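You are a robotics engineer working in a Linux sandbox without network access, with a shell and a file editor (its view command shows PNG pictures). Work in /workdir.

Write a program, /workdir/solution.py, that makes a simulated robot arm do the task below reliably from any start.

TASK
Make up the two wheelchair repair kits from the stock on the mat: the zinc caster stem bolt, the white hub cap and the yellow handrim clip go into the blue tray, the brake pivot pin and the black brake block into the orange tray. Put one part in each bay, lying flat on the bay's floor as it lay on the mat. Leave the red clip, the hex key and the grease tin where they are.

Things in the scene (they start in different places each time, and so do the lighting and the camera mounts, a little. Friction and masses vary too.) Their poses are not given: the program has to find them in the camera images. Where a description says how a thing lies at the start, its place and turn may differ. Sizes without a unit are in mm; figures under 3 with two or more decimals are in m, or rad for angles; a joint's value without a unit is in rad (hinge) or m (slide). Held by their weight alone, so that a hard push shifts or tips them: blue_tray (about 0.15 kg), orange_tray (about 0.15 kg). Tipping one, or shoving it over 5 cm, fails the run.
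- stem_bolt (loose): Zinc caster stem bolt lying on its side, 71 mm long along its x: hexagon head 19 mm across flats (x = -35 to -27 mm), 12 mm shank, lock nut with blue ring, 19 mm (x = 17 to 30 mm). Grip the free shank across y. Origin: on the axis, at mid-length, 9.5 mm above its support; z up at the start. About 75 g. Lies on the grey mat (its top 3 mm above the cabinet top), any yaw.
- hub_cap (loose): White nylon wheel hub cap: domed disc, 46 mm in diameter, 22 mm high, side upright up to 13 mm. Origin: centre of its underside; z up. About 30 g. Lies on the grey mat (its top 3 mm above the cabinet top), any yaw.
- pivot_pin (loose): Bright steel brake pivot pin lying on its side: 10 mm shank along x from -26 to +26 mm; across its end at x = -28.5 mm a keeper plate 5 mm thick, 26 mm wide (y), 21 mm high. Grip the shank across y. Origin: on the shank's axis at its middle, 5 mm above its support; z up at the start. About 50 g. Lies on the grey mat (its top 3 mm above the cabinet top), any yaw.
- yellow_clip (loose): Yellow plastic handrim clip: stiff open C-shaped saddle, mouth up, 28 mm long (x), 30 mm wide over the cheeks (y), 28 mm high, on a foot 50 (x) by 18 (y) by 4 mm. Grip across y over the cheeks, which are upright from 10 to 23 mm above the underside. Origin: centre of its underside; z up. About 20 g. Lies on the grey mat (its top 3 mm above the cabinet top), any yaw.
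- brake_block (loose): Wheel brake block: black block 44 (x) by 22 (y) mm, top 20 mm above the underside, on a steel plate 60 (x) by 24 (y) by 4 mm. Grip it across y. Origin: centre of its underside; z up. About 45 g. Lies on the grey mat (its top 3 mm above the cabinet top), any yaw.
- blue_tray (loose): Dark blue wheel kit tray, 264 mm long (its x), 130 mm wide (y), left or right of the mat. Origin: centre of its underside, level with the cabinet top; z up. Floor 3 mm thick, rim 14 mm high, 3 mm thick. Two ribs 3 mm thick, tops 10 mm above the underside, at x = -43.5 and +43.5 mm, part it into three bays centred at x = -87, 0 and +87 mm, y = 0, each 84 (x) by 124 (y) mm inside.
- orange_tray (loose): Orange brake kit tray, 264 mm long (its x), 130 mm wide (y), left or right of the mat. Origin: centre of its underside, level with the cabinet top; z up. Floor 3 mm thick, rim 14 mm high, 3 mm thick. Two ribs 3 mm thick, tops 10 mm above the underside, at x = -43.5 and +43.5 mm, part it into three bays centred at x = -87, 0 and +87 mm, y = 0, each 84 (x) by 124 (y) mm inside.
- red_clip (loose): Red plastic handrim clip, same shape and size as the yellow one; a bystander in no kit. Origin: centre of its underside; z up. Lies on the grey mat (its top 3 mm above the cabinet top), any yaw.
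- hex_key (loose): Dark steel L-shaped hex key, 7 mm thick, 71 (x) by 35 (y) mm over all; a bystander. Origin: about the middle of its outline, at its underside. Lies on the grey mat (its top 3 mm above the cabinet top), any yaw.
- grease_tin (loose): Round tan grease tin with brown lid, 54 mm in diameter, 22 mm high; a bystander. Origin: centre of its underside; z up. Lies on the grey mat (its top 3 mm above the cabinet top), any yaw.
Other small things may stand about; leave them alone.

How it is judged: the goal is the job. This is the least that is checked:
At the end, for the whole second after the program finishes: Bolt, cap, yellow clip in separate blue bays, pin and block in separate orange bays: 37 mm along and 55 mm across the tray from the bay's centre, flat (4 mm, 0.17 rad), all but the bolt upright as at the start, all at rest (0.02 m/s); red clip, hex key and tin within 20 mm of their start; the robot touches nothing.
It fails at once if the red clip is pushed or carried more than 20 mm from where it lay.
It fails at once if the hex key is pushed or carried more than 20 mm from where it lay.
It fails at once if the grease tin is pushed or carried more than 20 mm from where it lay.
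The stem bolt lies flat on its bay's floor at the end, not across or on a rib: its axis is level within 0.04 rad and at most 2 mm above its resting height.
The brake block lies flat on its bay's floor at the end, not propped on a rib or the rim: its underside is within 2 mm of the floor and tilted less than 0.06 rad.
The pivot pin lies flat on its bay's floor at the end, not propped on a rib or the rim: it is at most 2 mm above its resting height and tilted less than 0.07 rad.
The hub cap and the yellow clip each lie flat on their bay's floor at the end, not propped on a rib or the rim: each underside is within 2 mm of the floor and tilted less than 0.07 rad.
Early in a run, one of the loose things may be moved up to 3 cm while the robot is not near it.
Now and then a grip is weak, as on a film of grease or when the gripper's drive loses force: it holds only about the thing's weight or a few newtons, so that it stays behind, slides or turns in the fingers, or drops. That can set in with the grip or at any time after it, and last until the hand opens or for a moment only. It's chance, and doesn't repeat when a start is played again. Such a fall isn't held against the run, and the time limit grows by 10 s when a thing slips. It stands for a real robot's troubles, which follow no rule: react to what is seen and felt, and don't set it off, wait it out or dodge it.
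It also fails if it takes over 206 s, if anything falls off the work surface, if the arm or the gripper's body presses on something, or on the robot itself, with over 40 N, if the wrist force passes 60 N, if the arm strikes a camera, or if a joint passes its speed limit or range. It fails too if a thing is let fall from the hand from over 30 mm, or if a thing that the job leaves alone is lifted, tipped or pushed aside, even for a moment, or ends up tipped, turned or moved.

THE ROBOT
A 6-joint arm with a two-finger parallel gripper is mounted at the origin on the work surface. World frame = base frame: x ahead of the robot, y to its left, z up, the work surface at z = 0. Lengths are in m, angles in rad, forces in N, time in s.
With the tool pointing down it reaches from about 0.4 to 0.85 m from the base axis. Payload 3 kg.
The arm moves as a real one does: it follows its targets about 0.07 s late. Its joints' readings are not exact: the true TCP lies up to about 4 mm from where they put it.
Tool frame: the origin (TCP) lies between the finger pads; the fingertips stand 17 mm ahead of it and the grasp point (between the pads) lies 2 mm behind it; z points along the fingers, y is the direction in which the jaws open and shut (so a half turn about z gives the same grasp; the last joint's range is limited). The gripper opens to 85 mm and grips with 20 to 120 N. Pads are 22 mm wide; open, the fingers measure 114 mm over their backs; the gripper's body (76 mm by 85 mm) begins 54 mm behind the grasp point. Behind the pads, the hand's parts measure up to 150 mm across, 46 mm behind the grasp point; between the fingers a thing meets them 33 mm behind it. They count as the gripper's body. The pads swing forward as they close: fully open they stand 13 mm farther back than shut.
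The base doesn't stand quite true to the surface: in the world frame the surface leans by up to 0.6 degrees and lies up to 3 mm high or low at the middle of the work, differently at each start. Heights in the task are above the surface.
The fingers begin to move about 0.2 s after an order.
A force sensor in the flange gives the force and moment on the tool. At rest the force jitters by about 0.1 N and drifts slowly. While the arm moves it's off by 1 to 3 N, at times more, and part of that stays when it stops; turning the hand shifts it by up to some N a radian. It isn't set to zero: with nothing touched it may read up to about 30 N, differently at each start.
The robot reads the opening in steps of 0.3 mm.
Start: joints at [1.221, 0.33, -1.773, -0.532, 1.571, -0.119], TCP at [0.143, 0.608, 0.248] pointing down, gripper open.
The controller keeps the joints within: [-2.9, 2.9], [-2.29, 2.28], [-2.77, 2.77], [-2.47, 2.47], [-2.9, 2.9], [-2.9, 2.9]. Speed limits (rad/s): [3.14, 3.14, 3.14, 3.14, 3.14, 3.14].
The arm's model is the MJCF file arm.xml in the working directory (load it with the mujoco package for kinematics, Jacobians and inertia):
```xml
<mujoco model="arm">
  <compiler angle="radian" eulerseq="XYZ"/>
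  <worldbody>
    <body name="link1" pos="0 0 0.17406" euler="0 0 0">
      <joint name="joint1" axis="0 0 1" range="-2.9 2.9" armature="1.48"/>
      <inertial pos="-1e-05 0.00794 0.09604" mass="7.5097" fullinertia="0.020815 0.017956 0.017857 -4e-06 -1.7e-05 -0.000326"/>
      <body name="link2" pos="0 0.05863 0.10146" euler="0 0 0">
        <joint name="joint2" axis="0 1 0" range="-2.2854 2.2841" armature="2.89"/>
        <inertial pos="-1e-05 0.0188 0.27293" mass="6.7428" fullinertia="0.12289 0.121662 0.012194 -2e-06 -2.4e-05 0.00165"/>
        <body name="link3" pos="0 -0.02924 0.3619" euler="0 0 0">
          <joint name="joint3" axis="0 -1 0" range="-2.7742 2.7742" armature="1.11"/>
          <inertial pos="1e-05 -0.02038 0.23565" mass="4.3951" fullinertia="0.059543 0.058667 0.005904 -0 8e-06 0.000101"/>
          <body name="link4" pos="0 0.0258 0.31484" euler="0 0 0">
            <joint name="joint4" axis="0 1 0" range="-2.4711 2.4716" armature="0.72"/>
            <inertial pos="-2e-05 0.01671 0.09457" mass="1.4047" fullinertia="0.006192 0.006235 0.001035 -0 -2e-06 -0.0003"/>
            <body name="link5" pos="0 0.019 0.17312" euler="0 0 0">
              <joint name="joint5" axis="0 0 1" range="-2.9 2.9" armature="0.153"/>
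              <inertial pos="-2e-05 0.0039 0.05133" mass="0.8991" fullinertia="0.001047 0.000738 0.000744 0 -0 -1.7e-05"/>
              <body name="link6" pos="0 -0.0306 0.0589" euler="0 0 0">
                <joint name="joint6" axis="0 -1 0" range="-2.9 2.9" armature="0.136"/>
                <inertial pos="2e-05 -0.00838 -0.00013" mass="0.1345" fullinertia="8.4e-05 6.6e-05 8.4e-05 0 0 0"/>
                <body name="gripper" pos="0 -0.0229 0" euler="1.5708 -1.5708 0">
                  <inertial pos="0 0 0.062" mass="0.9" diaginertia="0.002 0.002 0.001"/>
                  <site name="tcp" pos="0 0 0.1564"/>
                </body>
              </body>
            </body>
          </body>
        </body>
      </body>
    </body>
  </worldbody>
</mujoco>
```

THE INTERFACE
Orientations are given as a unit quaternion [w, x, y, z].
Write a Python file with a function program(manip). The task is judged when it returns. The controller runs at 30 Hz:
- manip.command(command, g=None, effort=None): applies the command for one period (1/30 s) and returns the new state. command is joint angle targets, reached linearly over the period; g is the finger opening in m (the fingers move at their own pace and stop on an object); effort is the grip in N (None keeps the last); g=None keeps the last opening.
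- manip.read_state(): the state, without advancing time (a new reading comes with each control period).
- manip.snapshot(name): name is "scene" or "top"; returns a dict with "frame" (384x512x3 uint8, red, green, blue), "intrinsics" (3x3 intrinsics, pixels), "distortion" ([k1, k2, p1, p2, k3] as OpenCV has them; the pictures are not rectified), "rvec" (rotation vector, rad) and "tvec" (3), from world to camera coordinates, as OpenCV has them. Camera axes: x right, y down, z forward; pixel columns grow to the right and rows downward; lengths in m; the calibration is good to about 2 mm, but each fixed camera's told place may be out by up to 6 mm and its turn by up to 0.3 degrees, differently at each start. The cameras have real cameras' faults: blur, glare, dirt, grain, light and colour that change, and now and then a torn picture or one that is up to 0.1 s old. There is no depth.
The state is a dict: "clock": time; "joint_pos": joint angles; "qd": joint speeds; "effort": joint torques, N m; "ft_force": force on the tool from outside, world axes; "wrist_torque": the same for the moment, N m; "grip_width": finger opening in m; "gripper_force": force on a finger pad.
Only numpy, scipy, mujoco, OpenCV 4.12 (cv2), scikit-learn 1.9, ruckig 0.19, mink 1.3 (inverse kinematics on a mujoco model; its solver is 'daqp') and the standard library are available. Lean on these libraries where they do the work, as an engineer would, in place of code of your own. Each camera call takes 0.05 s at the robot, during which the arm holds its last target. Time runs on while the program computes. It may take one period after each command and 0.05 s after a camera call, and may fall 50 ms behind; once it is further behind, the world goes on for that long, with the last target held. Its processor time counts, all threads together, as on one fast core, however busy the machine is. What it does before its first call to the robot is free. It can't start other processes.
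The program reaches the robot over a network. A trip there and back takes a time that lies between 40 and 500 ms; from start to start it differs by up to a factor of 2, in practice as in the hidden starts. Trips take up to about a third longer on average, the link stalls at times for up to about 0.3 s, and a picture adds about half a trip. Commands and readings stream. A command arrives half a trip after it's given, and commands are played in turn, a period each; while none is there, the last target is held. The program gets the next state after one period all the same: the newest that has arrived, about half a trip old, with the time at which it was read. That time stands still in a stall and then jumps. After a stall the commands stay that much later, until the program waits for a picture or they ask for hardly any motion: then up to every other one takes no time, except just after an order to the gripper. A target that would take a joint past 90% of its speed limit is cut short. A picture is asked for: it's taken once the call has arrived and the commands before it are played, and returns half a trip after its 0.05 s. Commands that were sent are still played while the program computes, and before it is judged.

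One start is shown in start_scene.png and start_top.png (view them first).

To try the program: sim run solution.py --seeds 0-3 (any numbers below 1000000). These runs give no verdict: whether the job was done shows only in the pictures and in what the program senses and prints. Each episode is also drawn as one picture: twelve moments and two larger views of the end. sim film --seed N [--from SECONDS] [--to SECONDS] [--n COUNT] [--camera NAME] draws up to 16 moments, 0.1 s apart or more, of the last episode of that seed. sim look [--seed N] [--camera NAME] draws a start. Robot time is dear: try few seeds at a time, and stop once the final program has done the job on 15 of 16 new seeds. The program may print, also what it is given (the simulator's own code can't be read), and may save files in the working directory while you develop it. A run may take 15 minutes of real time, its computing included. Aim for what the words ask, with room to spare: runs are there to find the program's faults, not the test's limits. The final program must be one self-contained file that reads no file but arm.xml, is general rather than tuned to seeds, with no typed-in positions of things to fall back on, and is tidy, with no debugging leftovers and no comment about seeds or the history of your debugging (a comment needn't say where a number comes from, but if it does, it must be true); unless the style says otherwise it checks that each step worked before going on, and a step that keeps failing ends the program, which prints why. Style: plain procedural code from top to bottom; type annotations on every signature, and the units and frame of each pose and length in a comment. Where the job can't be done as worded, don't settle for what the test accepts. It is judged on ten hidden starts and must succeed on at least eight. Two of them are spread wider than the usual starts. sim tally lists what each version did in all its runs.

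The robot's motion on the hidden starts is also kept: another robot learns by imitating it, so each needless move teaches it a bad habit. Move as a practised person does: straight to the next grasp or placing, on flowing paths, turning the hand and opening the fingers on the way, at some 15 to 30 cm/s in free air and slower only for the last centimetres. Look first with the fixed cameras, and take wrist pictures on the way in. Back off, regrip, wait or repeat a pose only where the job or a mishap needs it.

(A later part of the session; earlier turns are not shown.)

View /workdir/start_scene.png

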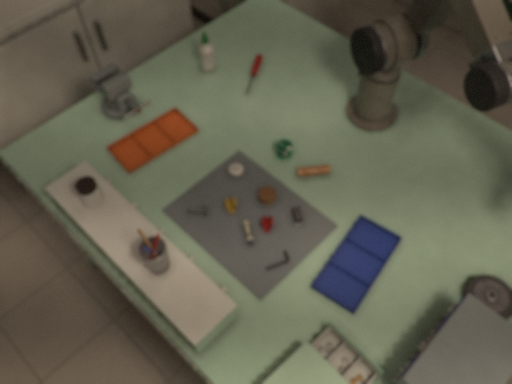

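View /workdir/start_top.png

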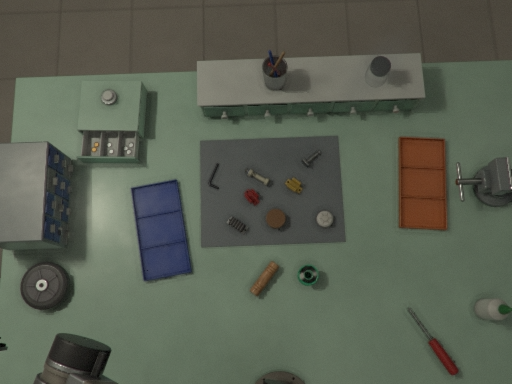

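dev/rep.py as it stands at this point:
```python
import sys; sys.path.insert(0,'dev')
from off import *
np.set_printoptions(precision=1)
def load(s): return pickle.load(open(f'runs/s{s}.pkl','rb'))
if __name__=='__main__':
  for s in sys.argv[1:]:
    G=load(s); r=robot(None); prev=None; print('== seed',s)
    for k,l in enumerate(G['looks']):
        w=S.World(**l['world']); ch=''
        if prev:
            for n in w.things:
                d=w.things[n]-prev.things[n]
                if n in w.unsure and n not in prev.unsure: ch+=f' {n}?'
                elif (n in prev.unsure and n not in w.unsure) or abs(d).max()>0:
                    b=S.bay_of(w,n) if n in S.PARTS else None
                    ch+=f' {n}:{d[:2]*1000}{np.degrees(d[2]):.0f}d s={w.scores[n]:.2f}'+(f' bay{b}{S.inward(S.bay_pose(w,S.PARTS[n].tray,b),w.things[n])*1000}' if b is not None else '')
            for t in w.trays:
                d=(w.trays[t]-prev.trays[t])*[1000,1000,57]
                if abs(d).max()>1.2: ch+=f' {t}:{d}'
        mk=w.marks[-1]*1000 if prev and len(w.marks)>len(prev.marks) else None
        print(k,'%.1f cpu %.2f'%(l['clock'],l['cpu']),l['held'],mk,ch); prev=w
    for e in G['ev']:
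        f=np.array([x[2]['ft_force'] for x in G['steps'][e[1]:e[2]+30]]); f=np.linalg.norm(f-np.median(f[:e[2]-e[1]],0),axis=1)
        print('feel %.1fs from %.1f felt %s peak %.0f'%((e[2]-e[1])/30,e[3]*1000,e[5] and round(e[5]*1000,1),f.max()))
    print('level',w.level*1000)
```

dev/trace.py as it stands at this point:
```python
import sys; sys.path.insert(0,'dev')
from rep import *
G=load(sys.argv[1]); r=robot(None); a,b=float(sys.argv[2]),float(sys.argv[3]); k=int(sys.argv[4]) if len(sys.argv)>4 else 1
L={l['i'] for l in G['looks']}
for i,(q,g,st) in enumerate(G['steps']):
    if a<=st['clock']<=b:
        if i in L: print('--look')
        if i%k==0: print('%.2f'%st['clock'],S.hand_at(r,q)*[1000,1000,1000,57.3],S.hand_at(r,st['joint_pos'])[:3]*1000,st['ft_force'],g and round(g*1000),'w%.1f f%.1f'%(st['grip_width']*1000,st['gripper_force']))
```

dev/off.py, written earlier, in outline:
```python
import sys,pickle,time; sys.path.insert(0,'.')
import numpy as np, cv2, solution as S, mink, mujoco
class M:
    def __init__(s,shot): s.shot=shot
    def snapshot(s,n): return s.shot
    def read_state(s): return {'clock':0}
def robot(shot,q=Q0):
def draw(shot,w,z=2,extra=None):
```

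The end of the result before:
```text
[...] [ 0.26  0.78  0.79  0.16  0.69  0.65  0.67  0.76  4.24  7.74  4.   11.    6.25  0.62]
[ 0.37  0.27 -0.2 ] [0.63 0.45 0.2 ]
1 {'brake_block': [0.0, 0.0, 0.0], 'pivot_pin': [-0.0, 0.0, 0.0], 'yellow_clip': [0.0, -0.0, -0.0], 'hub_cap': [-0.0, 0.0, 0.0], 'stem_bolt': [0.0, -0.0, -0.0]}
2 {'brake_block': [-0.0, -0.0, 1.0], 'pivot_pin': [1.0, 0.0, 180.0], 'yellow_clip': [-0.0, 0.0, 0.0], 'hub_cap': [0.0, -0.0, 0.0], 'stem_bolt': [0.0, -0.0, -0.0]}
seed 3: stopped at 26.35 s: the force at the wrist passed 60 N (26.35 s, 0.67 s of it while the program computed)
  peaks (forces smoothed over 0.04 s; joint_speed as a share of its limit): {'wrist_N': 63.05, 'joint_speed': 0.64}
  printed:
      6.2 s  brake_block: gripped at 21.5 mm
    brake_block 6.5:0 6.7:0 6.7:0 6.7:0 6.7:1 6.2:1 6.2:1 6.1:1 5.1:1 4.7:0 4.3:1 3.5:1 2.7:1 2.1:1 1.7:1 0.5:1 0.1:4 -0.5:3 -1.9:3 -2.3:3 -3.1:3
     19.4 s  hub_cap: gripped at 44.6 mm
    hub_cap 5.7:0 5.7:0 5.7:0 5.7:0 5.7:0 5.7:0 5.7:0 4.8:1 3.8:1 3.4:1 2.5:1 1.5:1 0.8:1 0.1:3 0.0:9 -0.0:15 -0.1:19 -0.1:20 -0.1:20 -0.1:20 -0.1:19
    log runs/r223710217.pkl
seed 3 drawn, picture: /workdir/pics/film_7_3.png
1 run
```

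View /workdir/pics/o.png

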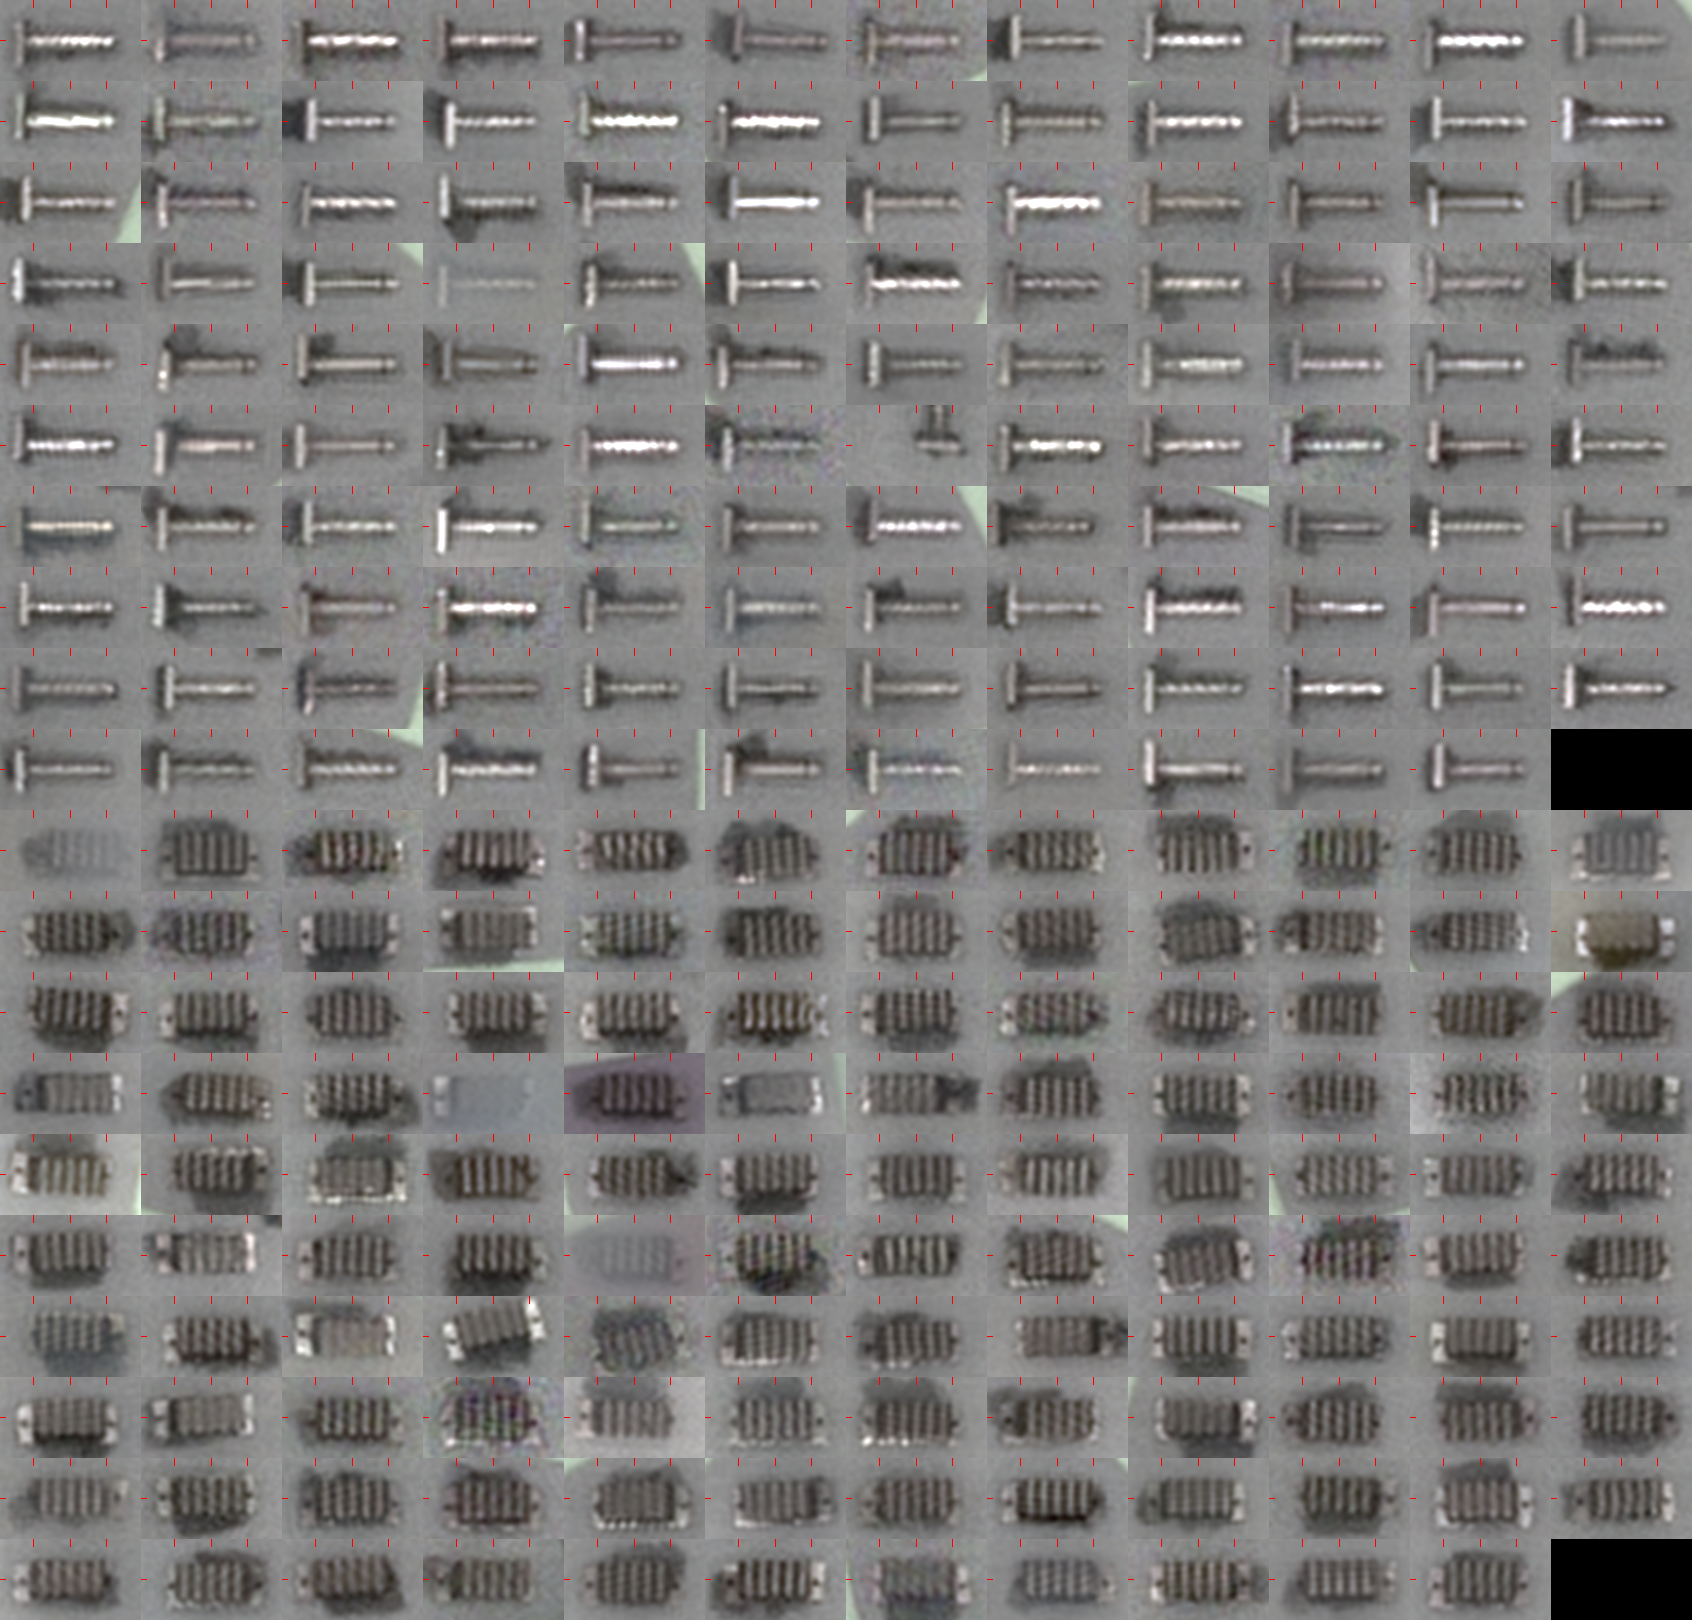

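```bash
cd /workdir; python dev/rep.py 3; python dev/trace.py 3 5.5 10.5 4;  python dev/trace.py 3 19 27 3; OMP_NUM_THREADS=1 python - <<'E'
import sys; sys.path.insert(0,'dev')
from off import *
L=pickle.load(open('data/looks.pkl','rb'));W=pickle.load(open('data/W.pkl','rb'))
o=S.refined
def ref(n,v,p):
    r=o(n,v,p); a,b=S.correlation(n,v,p),S.correlation(n,v,r)
    if b<a-.03 or b<.4: print(s,n,'%.2f %.2f'%(a,b),S.inward(p,r)*1000,np.degrees(r[2]-p[2]).round())
    return r
S.refined=ref
for s in W:
    if min(W[s].scores.values())<.45 or s==66: S.survey(robot(L[s]['top']))
E
```

View /workdir/pics/film_7_3.png

```text
== seed 3
0 0.9 cpu 0.88  None 
1 4.4 cpu 0.07  [547.7 100.4   1.8  -1.8] 
2 6.2 cpu 0.06 brake_block [620.7   8.3   2.7  -3. ] 
3 13.0 cpu 0.12  [627.2  -7.6   3.6   0.9]  pivot_pin:[-0.6  0.4]0d s=0.63
4 19.3 cpu 0.20 hub_cap [ 684.6 -154.4    3.6   -3. ]  brake_block:[-3.3  1.3]-0d s=0.69
feel 3.8s from 19.2 felt 14.2 peak 17
level [ 1.6  1.  -1.1  0.3  0.   0. ]
5.52 [620.7   8.3  30.   86. ] [617.5  11.6  59.1] [ 3.3 -0.1  0.4] None w36.0 f0.0
5.62 [620.7   8.3  29.1  86. ] [619.2   8.1  48.1] [ 3.4 -0.3 -0. ] None w36.0 f0.0
--look
6.22 [620.7   8.3  29.1  86. ] [620.7   7.7  28.9] [2.5 0.4 0.7] None w26.3 f0.2
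6.39 [620.7   8.3  30.2  86. ] [620.9   7.7  29. ] [2.9 0.3 0.8] None w21.5 f21.1
6.55 [620.7   8.3  34.6  86. ] [620.9   7.7  29. ] [2.9 0.3 0.5] None w21.5 f21.1
6.68 [620.7   8.3  34.9  86. ] [620.9   7.7  29. ] [2.7 0.5 0.8] None w21.5 f21.1
6.77 [620.7   8.3  34.9  86. ] [620.9   7.7  29. ] [3.  0.4 0.7] None w21.5 f21.1
6.96 [620.7   8.3  34.9  86. ] [621.5   7.6  32.9] [ 2.5  0.5 -0.4] None w21.5 f21.0
7.07 [620.7   8.3  34.9  86. ] [621.7   7.6  34.5] [ 2.5 -0.6 -0.1] None w21.5 f21.0
7.21 [620.7   8.3  34.9  86. ] [621.8   7.6  35.1] [ 2.9 -0.  -0.5] None w21.5 f21.0
7.32 [620.7   8.3  34.7  86. ] [621.8   7.6  35.4] [ 2.5 -0.2 -0.9] None w21.5 f21.0
7.49 [620.7   8.3  33.9  86. ] [621.8   7.6  35.6] [ 2.5 -0.6 -0.8] None w21.5 f21.0
7.62 [620.7   8.3  33.7  86. ] [621.8   7.6  35.7] [ 2.6 -0.4 -0.7] None w21.5 f21.0
7.73 [620.7   8.3  33.7  86. ] [621.8   7.6  35.7] [ 2.8 -0.5 -0.7] None w21.5 f21.0
7.87 [620.7   8.3  33.6  86. ] [621.4   7.6  35.4] [ 2.7 -0.7 -0.5] None w21.5 f21.0
7.99 [620.7   8.3  33.1  86. ] [621.    7.7  35.1] [ 2.9 -0.2 -0.7] None w21.5 f21.0
8.11 [620.7   8.3  33.1  86. ] [621.    7.7  35.1] [ 3.1 -0.3 -0.4] None w21.5 f21.0
8.27 [620.7   8.3  33.1  86. ] [621.    8.5  35.1] [ 3.1 -0.3 -0.8] None w21.5 f21.0
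8.39 [620.7   8.3  32.5  86. ] [620.6   8.6  33.9] [ 2.9 -0.8 -0.3] None w21.5 f21.0
8.54 [620.7   8.3  31.7  86. ] [620.7   8.6  33.5] [ 2.6 -0.4 -0.6] None w21.5 f21.0
8.66 [620.7   8.3  31.3  86. ] [620.7   8.6  33.2] [ 2.8  0.3 -0.7] None w21.5 f21.0
8.82 [620.7   8.3  30.7  86. ] [620.5   8.6  32.1] [ 2.9  0.3 -0.8] None w21.5 f21.0
8.94 [620.7   8.3  29.9  86. ] [620.4   8.6  31.3] [ 2.9  0.5 -0.4] None w21.5 f21.0
9.05 [620.7   8.3  29.1  86. ] [620.4   8.6  31. ] [ 2.7  0.8 -0.7] None w21.5 f21.0
9.15 [620.7   8.3  28.6  86. ] [620.3   8.6  30.5] [ 2.7  0.  -0.1] None w21.5 f21.0
9.33 [620.7   8.3  28.   86. ] [620.1   8.6  29.4] [ 2.3  0.1 -0.1] None w21.5 f21.0
9.43 [620.7   8.3  27.2  86. ] [620.2   8.6  29. ] [2.4 0.3 2.7] None w21.5 f21.2
9.58 [620.7   8.3  26.5  86. ] [620.    8.6  28. ] [3.1 0.1 1.4] None w21.8 f8.8
9.76 [620.7   8.3  25.7  86. ] [619.8   8.7  26.9] [3.2 0.  1.7] None w21.8 f8.0
9.89 [620.7   8.3  24.9  86. ] [619.7   8.7  26.4] [ 3.1 -0.2  1.6] None w21.8 f8.0
10.03 [620.7   8.3  24.4  86. ] [619.6   8.7  25.6] [3.1 0.3 1.6] None w21.8 f8.0
10.15 [620.7   8.3  25.3  86. ] [620.1   8.6  25.4] [1.4 0.2 6.4] None w21.8 f8.1
10.28 [620.7   8.3  28.7  86. ] [620.7   8.6  25.3] [ 0.  -0.3 11.5] None w21.8 f8.9
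10.42 [620.7   8.3  28.9  86. ] [621.    8.5  25.2] [-0.8 -0.  13.1] None w22.1 f8.8
--look
19.31 [ 684.6 -154.4   24.6    1.7] [ 685.5 -154.4   24.8] [ 3.3 -1.9  0.1] None w53.3 f0.0
19.42 [ 684.6 -154.4   24.6    1.7] [ 685.5 -154.3   25.1] [ 3.1 -2.2  0.9] None w44.6 f20.4
19.52 [ 684.6 -154.4   26.5    1.7] [ 685.4 -154.3   25.1] [ 3.4 -2.3  2.4] None w44.6 f20.7
19.62 [ 684.6 -154.4   30.1    1.7] [ 685.1 -154.2   25.1] [ 3.7 -2.3  3.7] None w44.6 f20.7
19.72 [ 684.6 -154.4   31.     1.7] [ 685.1 -154.2   25.1] [ 4.3 -2.2  3.9] None w44.6 f20.7
19.81 [ 684.6 -154.4   31.     1.7] [ 684.5 -154.    25.1] [ 3.8 -2.1 -0.2] None w44.6 f20.5
19.92 [ 684.6 -154.4   31.     1.7] [ 684.3 -153.9   28. ] [ 2.6 -1.5  0.5] None w44.6 f20.5
20.01 [ 684.6 -154.4   31.     1.7] [ 684.7 -154.1   30. ] [ 3.  -0.9  0.1] None w44.6 f20.5
20.11 [ 684.6 -154.4   31.     1.7] [ 684.9 -154.1   31.2] [ 2.6 -1.6 -0.7] None w44.6 f20.5
20.22 [ 684.6 -154.4   31.     1.7] [ 684.9 -154.1   31.2] [ 2.7 -1.6 -0.7] None w44.6 f20.5
20.30 [ 684.6 -154.4   31.     1.7] [ 684.9 -154.1   31.2] [ 3.5 -1.6 -0.1] None w44.6 f20.5
20.40 [ 684.6 -154.4   31.     1.7] [ 684.3 -153.9   30.7] [ 2.6 -1.2 -0.6] None w44.6 f20.5
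20.51 [ 684.6 -154.4   30.4    1.7] [ 684.3 -153.9   30.7] [ 2.5 -1.3 -0.1] None w44.6 f20.5
20.59 [ 684.6 -154.4   29.8    1.7] [ 684.3 -153.9   30.7] [ 3.  -1.3 -0.6] None w44.6 f20.5
20.72 [ 684.6 -154.4   29.2    1.7] [ 684.3 -153.9   30.7] [ 2.5 -1.3 -0.4] None w44.6 f20.5
20.78 [ 684.6 -154.4   28.7    1.7] [ 684.3 -153.9   30.7] [ 2.7 -1.6 -0.5] None w44.6 f20.5
20.92 [ 684.6 -154.4   28.7    1.7] [ 684.3 -153.9   30.7] [ 2.6 -1.1 -0.5] None w44.6 f20.5
21.01 [ 684.6 -154.4   28.7    1.7] [ 684.3 -153.9   30.7] [ 2.7 -1.3 -0.5] None w44.6 f20.5
21.10 [ 684.6 -154.4   28.7    1.7] [ 684.3 -153.9   30.7] [ 2.6 -1.3 -0.3] None w44.6 f20.5
21.17 [ 684.6 -154.4   28.7    1.7] [ 684.3 -153.9   30.7] [ 2.7 -1.3 -0.5] None w44.6 f20.5
21.28 [ 684.6 -154.4   28.5    1.7] [ 684.1 -153.9   30. ] [ 2.3 -1.4 -0.5] None w44.6 f20.5
21.38 [ 684.6 -154.4   27.9    1.7] [ 684.2 -153.9   29.3] [ 3.3 -1.8 -0.2] None w44.6 f20.5
21.52 [ 684.6 -154.4   27.3    1.7] [ 684.  -153.8   28.6] [ 3.9 -1.3 -0. ] None w44.6 f20.5
21.57 [ 684.6 -154.4   26.7    1.7] [ 684.  -153.8   28.4] [ 3.2 -1.5 -0. ] None w44.6 f20.5
21.72 [ 684.6 -154.4   26.1    1.7] [ 683.9 -153.8   27.8] [ 3.6 -1.9  1. ] None w44.6 f20.5
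21.82 [ 684.6 -154.4   25.5    1.7] [ 683.8 -153.8   27. ] [ 3.5 -1.3  1. ] None w44.6 f20.5
21.92 [ 684.6 -154.4   24.9    1.7] [ 683.8 -153.7   26.3] [ 3.4 -1.7  0.4] None w44.6 f20.5
21.98 [ 684.6 -154.4   24.3    1.7] [ 683.7 -153.7   25.8] [ 3.4 -1.7  0.3] None w44.6 f20.5
22.11 [ 684.6 -154.4   23.7    1.7] [ 683.6 -153.7   25.1] [ 3.1 -1.7  3.8] None w44.6 f20.7
22.20 [ 684.6 -154.4   23.1    1.7] [ 684.1 -153.9   25.1] [ 2.3 -1.1  3.7] None w44.6 f20.7
22.31 [ 684.6 -154.4   23.     1.7] [ 684.7 -154.1   25. ] [ 1.7 -0.5  7.9] None w44.6 f21.0
22.42 [ 684.6 -154.4   23.     1.7] [ 685.1 -154.2   25. ] [ 0.3 -0.6 12.4] None w44.6 f21.4
22.52 [ 684.6 -154.4   22.9    1.7] [ 685.5 -154.3   24.9] [-0.2 -0.6 16. ] None w44.6 f21.7
22.59 [ 684.6 -154.4   22.9    1.7] [ 685.7 -154.4   24.9] [-0.7 -0.4 18.2] None w44.6 f21.8
22.72 [ 684.6 -154.4   22.9    1.7] [ 685.8 -154.4   24.9] [-1.4 -0.1 18.6] None w44.6 f21.9
22.82 [ 684.6 -154.4   22.9    1.7] [ 685.8 -154.4   24.9] [-1.4 -0.2 18.5] None w44.6 f21.9
22.87 [ 684.6 -154.4   22.9    1.7] [ 685.9 -154.5   24.9] [-1.  -0.2 18.2] None w44.6 f21.9
22.95 [ 684.6 -154.4   22.9    1.7] [ 685.9 -154.5   24.9] [-1.3 -0.2 19.3] None w44.6 f21.9
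23.12 [ 684.6 -154.4   22.9    1.7] [ 685.9 -154.5   24.9] [-0.8 -0.1 18.3] None w44.6 f21.9
23.22 [ 684.6 -154.4   23.1    1.7] [ 685.9 -154.5   24.9] [-0.9 -0.3 18.6] None w44.6 f21.9
23.32 [ 684.6 -154.4   24.7    1.7] [ 685.9 -154.5   24.9] [-0.9 -0.2 19. ] None w44.6 f21.9
23.40 [ 684.6 -154.4   25.     1.7] [ 685.9 -154.5   24.9] [-0.8 -0.2 18.6] 58 w44.6 f21.9
23.48 [ 684.6 -154.4   25.     1.7] [ 685.9 -154.5   24.9] [-1.  -0.1 18.7] None w44.6 f21.9
23.55 [ 684.6 -154.4   25.     1.7] [ 685.9 -154.5   24.9] [-0.5 -0.1 18.8] None w44.6 f21.9
23.72 [ 684.6 -154.4   25.     1.7] [ 685.9 -154.5   24.9] [-1.1 -0.1 18.6] None w44.6 f21.9
23.82 [ 684.6 -154.4   25.     1.7] [ 685.9 -154.5   24.9] [-0.9  0.  18.8] None w44.6 f21.9
23.92 [ 684.6 -154.4   25.     1.7] [ 685.8 -154.4   24.8] [ 3.6 -1.2  2.4] None w50.4 f0.0
24.00 [ 684.6 -154.4   26.1    1.7] [ 685.8 -154.4   24.7] [ 3.3 -1.3  0.3] None w57.8 f0.0
24.12 [ 684.6 -154.4   33.7    1.7] [ 685.8 -154.4   24.7] [ 3.4 -1.3  0.3] None w58.1 f0.0
24.20 [ 684.4 -154.2   48.7    1.8] [ 685.3 -154.3   24.1] [ 3.  -1.5  0.4] None w58.1 f0.0
24.28 [ 681.9 -152.    64.7    2.5] [ 685.1 -154.2   23.9] [ 3.1 -1.4  0.6] 36 w58.1 f0.0
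24.40 [ 673.8 -144.8   75.3    4.7] [ 684.2 -153.9   23.3] [ 2.9 -1.4 -1.2] 36 w58.1 f0.0
24.51 [ 659.4 -131.9   77.9    8.6] [ 685.4 -154.3   34.6] [ 2.3 -1.6  0.4] 36 w58.1 f0.0
24.57 [ 640.3 -114.8   77.9   13.8] [ 686.1 -154.6   46.3] [ 2.3 -1.6  1.2] 36 w58.1 f0.0
24.69 [619.9 -96.5  77.9  19.3] [ 682.9 -153.5   65.4] [ 4.9 -3.1  1.4] 36 w58.1 f0.0
24.81 [599.4 -78.3  77.9  24.9] [ 670.3 -147.1   74.8] [ 4.  -2.6  0.4] 36 w52.0 f0.0
24.89 [579.  -60.   77.9  30.4] [ 656.9 -136.    75.6] [ 3.5 -2.   0.3] 36 w39.8 f0.0
25.01 [558.5 -41.7  77.9  36. ] [ 634.6 -115.8   75.6] [ 3.9 -0.6  1.4] 36 w36.0 f0.0
25.09 [538.  -23.4  77.9  41.6] [ 618.8 -101.    75.6] [ 4.7 -1.5  0. ] 36 w36.0 f0.0
25.18 [517.6  -5.1  77.9  47.1] [600.8 -84.7  75.6] [ 6.  -1.2  1.2] 36 w36.0 f0.0
25.31 [498.5  12.   77.5  52.3] [575.5 -61.6  75.7] [ 3.1 -2.7  1.5] 36 w36.0 f0.0
25.42 [484.1  24.9  74.8  56.2] [553.6 -41.6  75.7] [3.6 0.6 0.3] 36 w36.0 f0.0
25.49 [476.   32.1  67.9  58.4] [540.3 -29.5  75.8] [ 3.3 -2.4  0.1] 36 w36.0 f0.0
25.58 [473.5  34.3  57.6  59.1] [524.8 -15.7  75.8] [ 2.8 -0.3  1. ] 36 w36.0 f0.0
25.71 [473.3  34.5  46.2  59.1] [500.9   6.2  75.4] [ 2.5 -1.   0.2] None w36.0 f0.0
25.82 [473.3  34.5  35.9  59.1] [485.4  20.6  73.2] [ 4.1  0.1 -0.3] None w36.0 f0.0
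25.84 [473.3  34.5  29.1  59.1] [483.3  23.   73.1] [ 3.4 -0.6  1.4] None w36.0 f0.0
25.94 [473.3  34.5  26.3  59.1] [478.   28.8  67.6] [ 3.3 -0.8 -0. ] None w36.0 f0.0
26.12 [473.3  34.5  25.9  59.1] [475.6  30.6  48.1] [3.1 0.6 0.2] None w36.0 f0.0
5 pivot_pin 0.50 0.37 [-6.82 -0.36] -7.0
34 brake_block 0.38 0.37 [ 0.03 -1.29] -6.0
36 brake_block 0.46 0.36 [ 8.98 -1.34] -2.0
37 brake_block 0.34 0.16 [-6.36 -0.33] 1.0
56 brake_block 0.37 0.40 [ 0.13 -0.61] -1.0
71 brake_block 0.29 0.22 [-6.28  0.07] 2.0
79 pivot_pin 0.62 0.26 [8.03 0.09] -2.0
108 brake_block 0.29 0.20 [-0.98  1.51] 0.0
```

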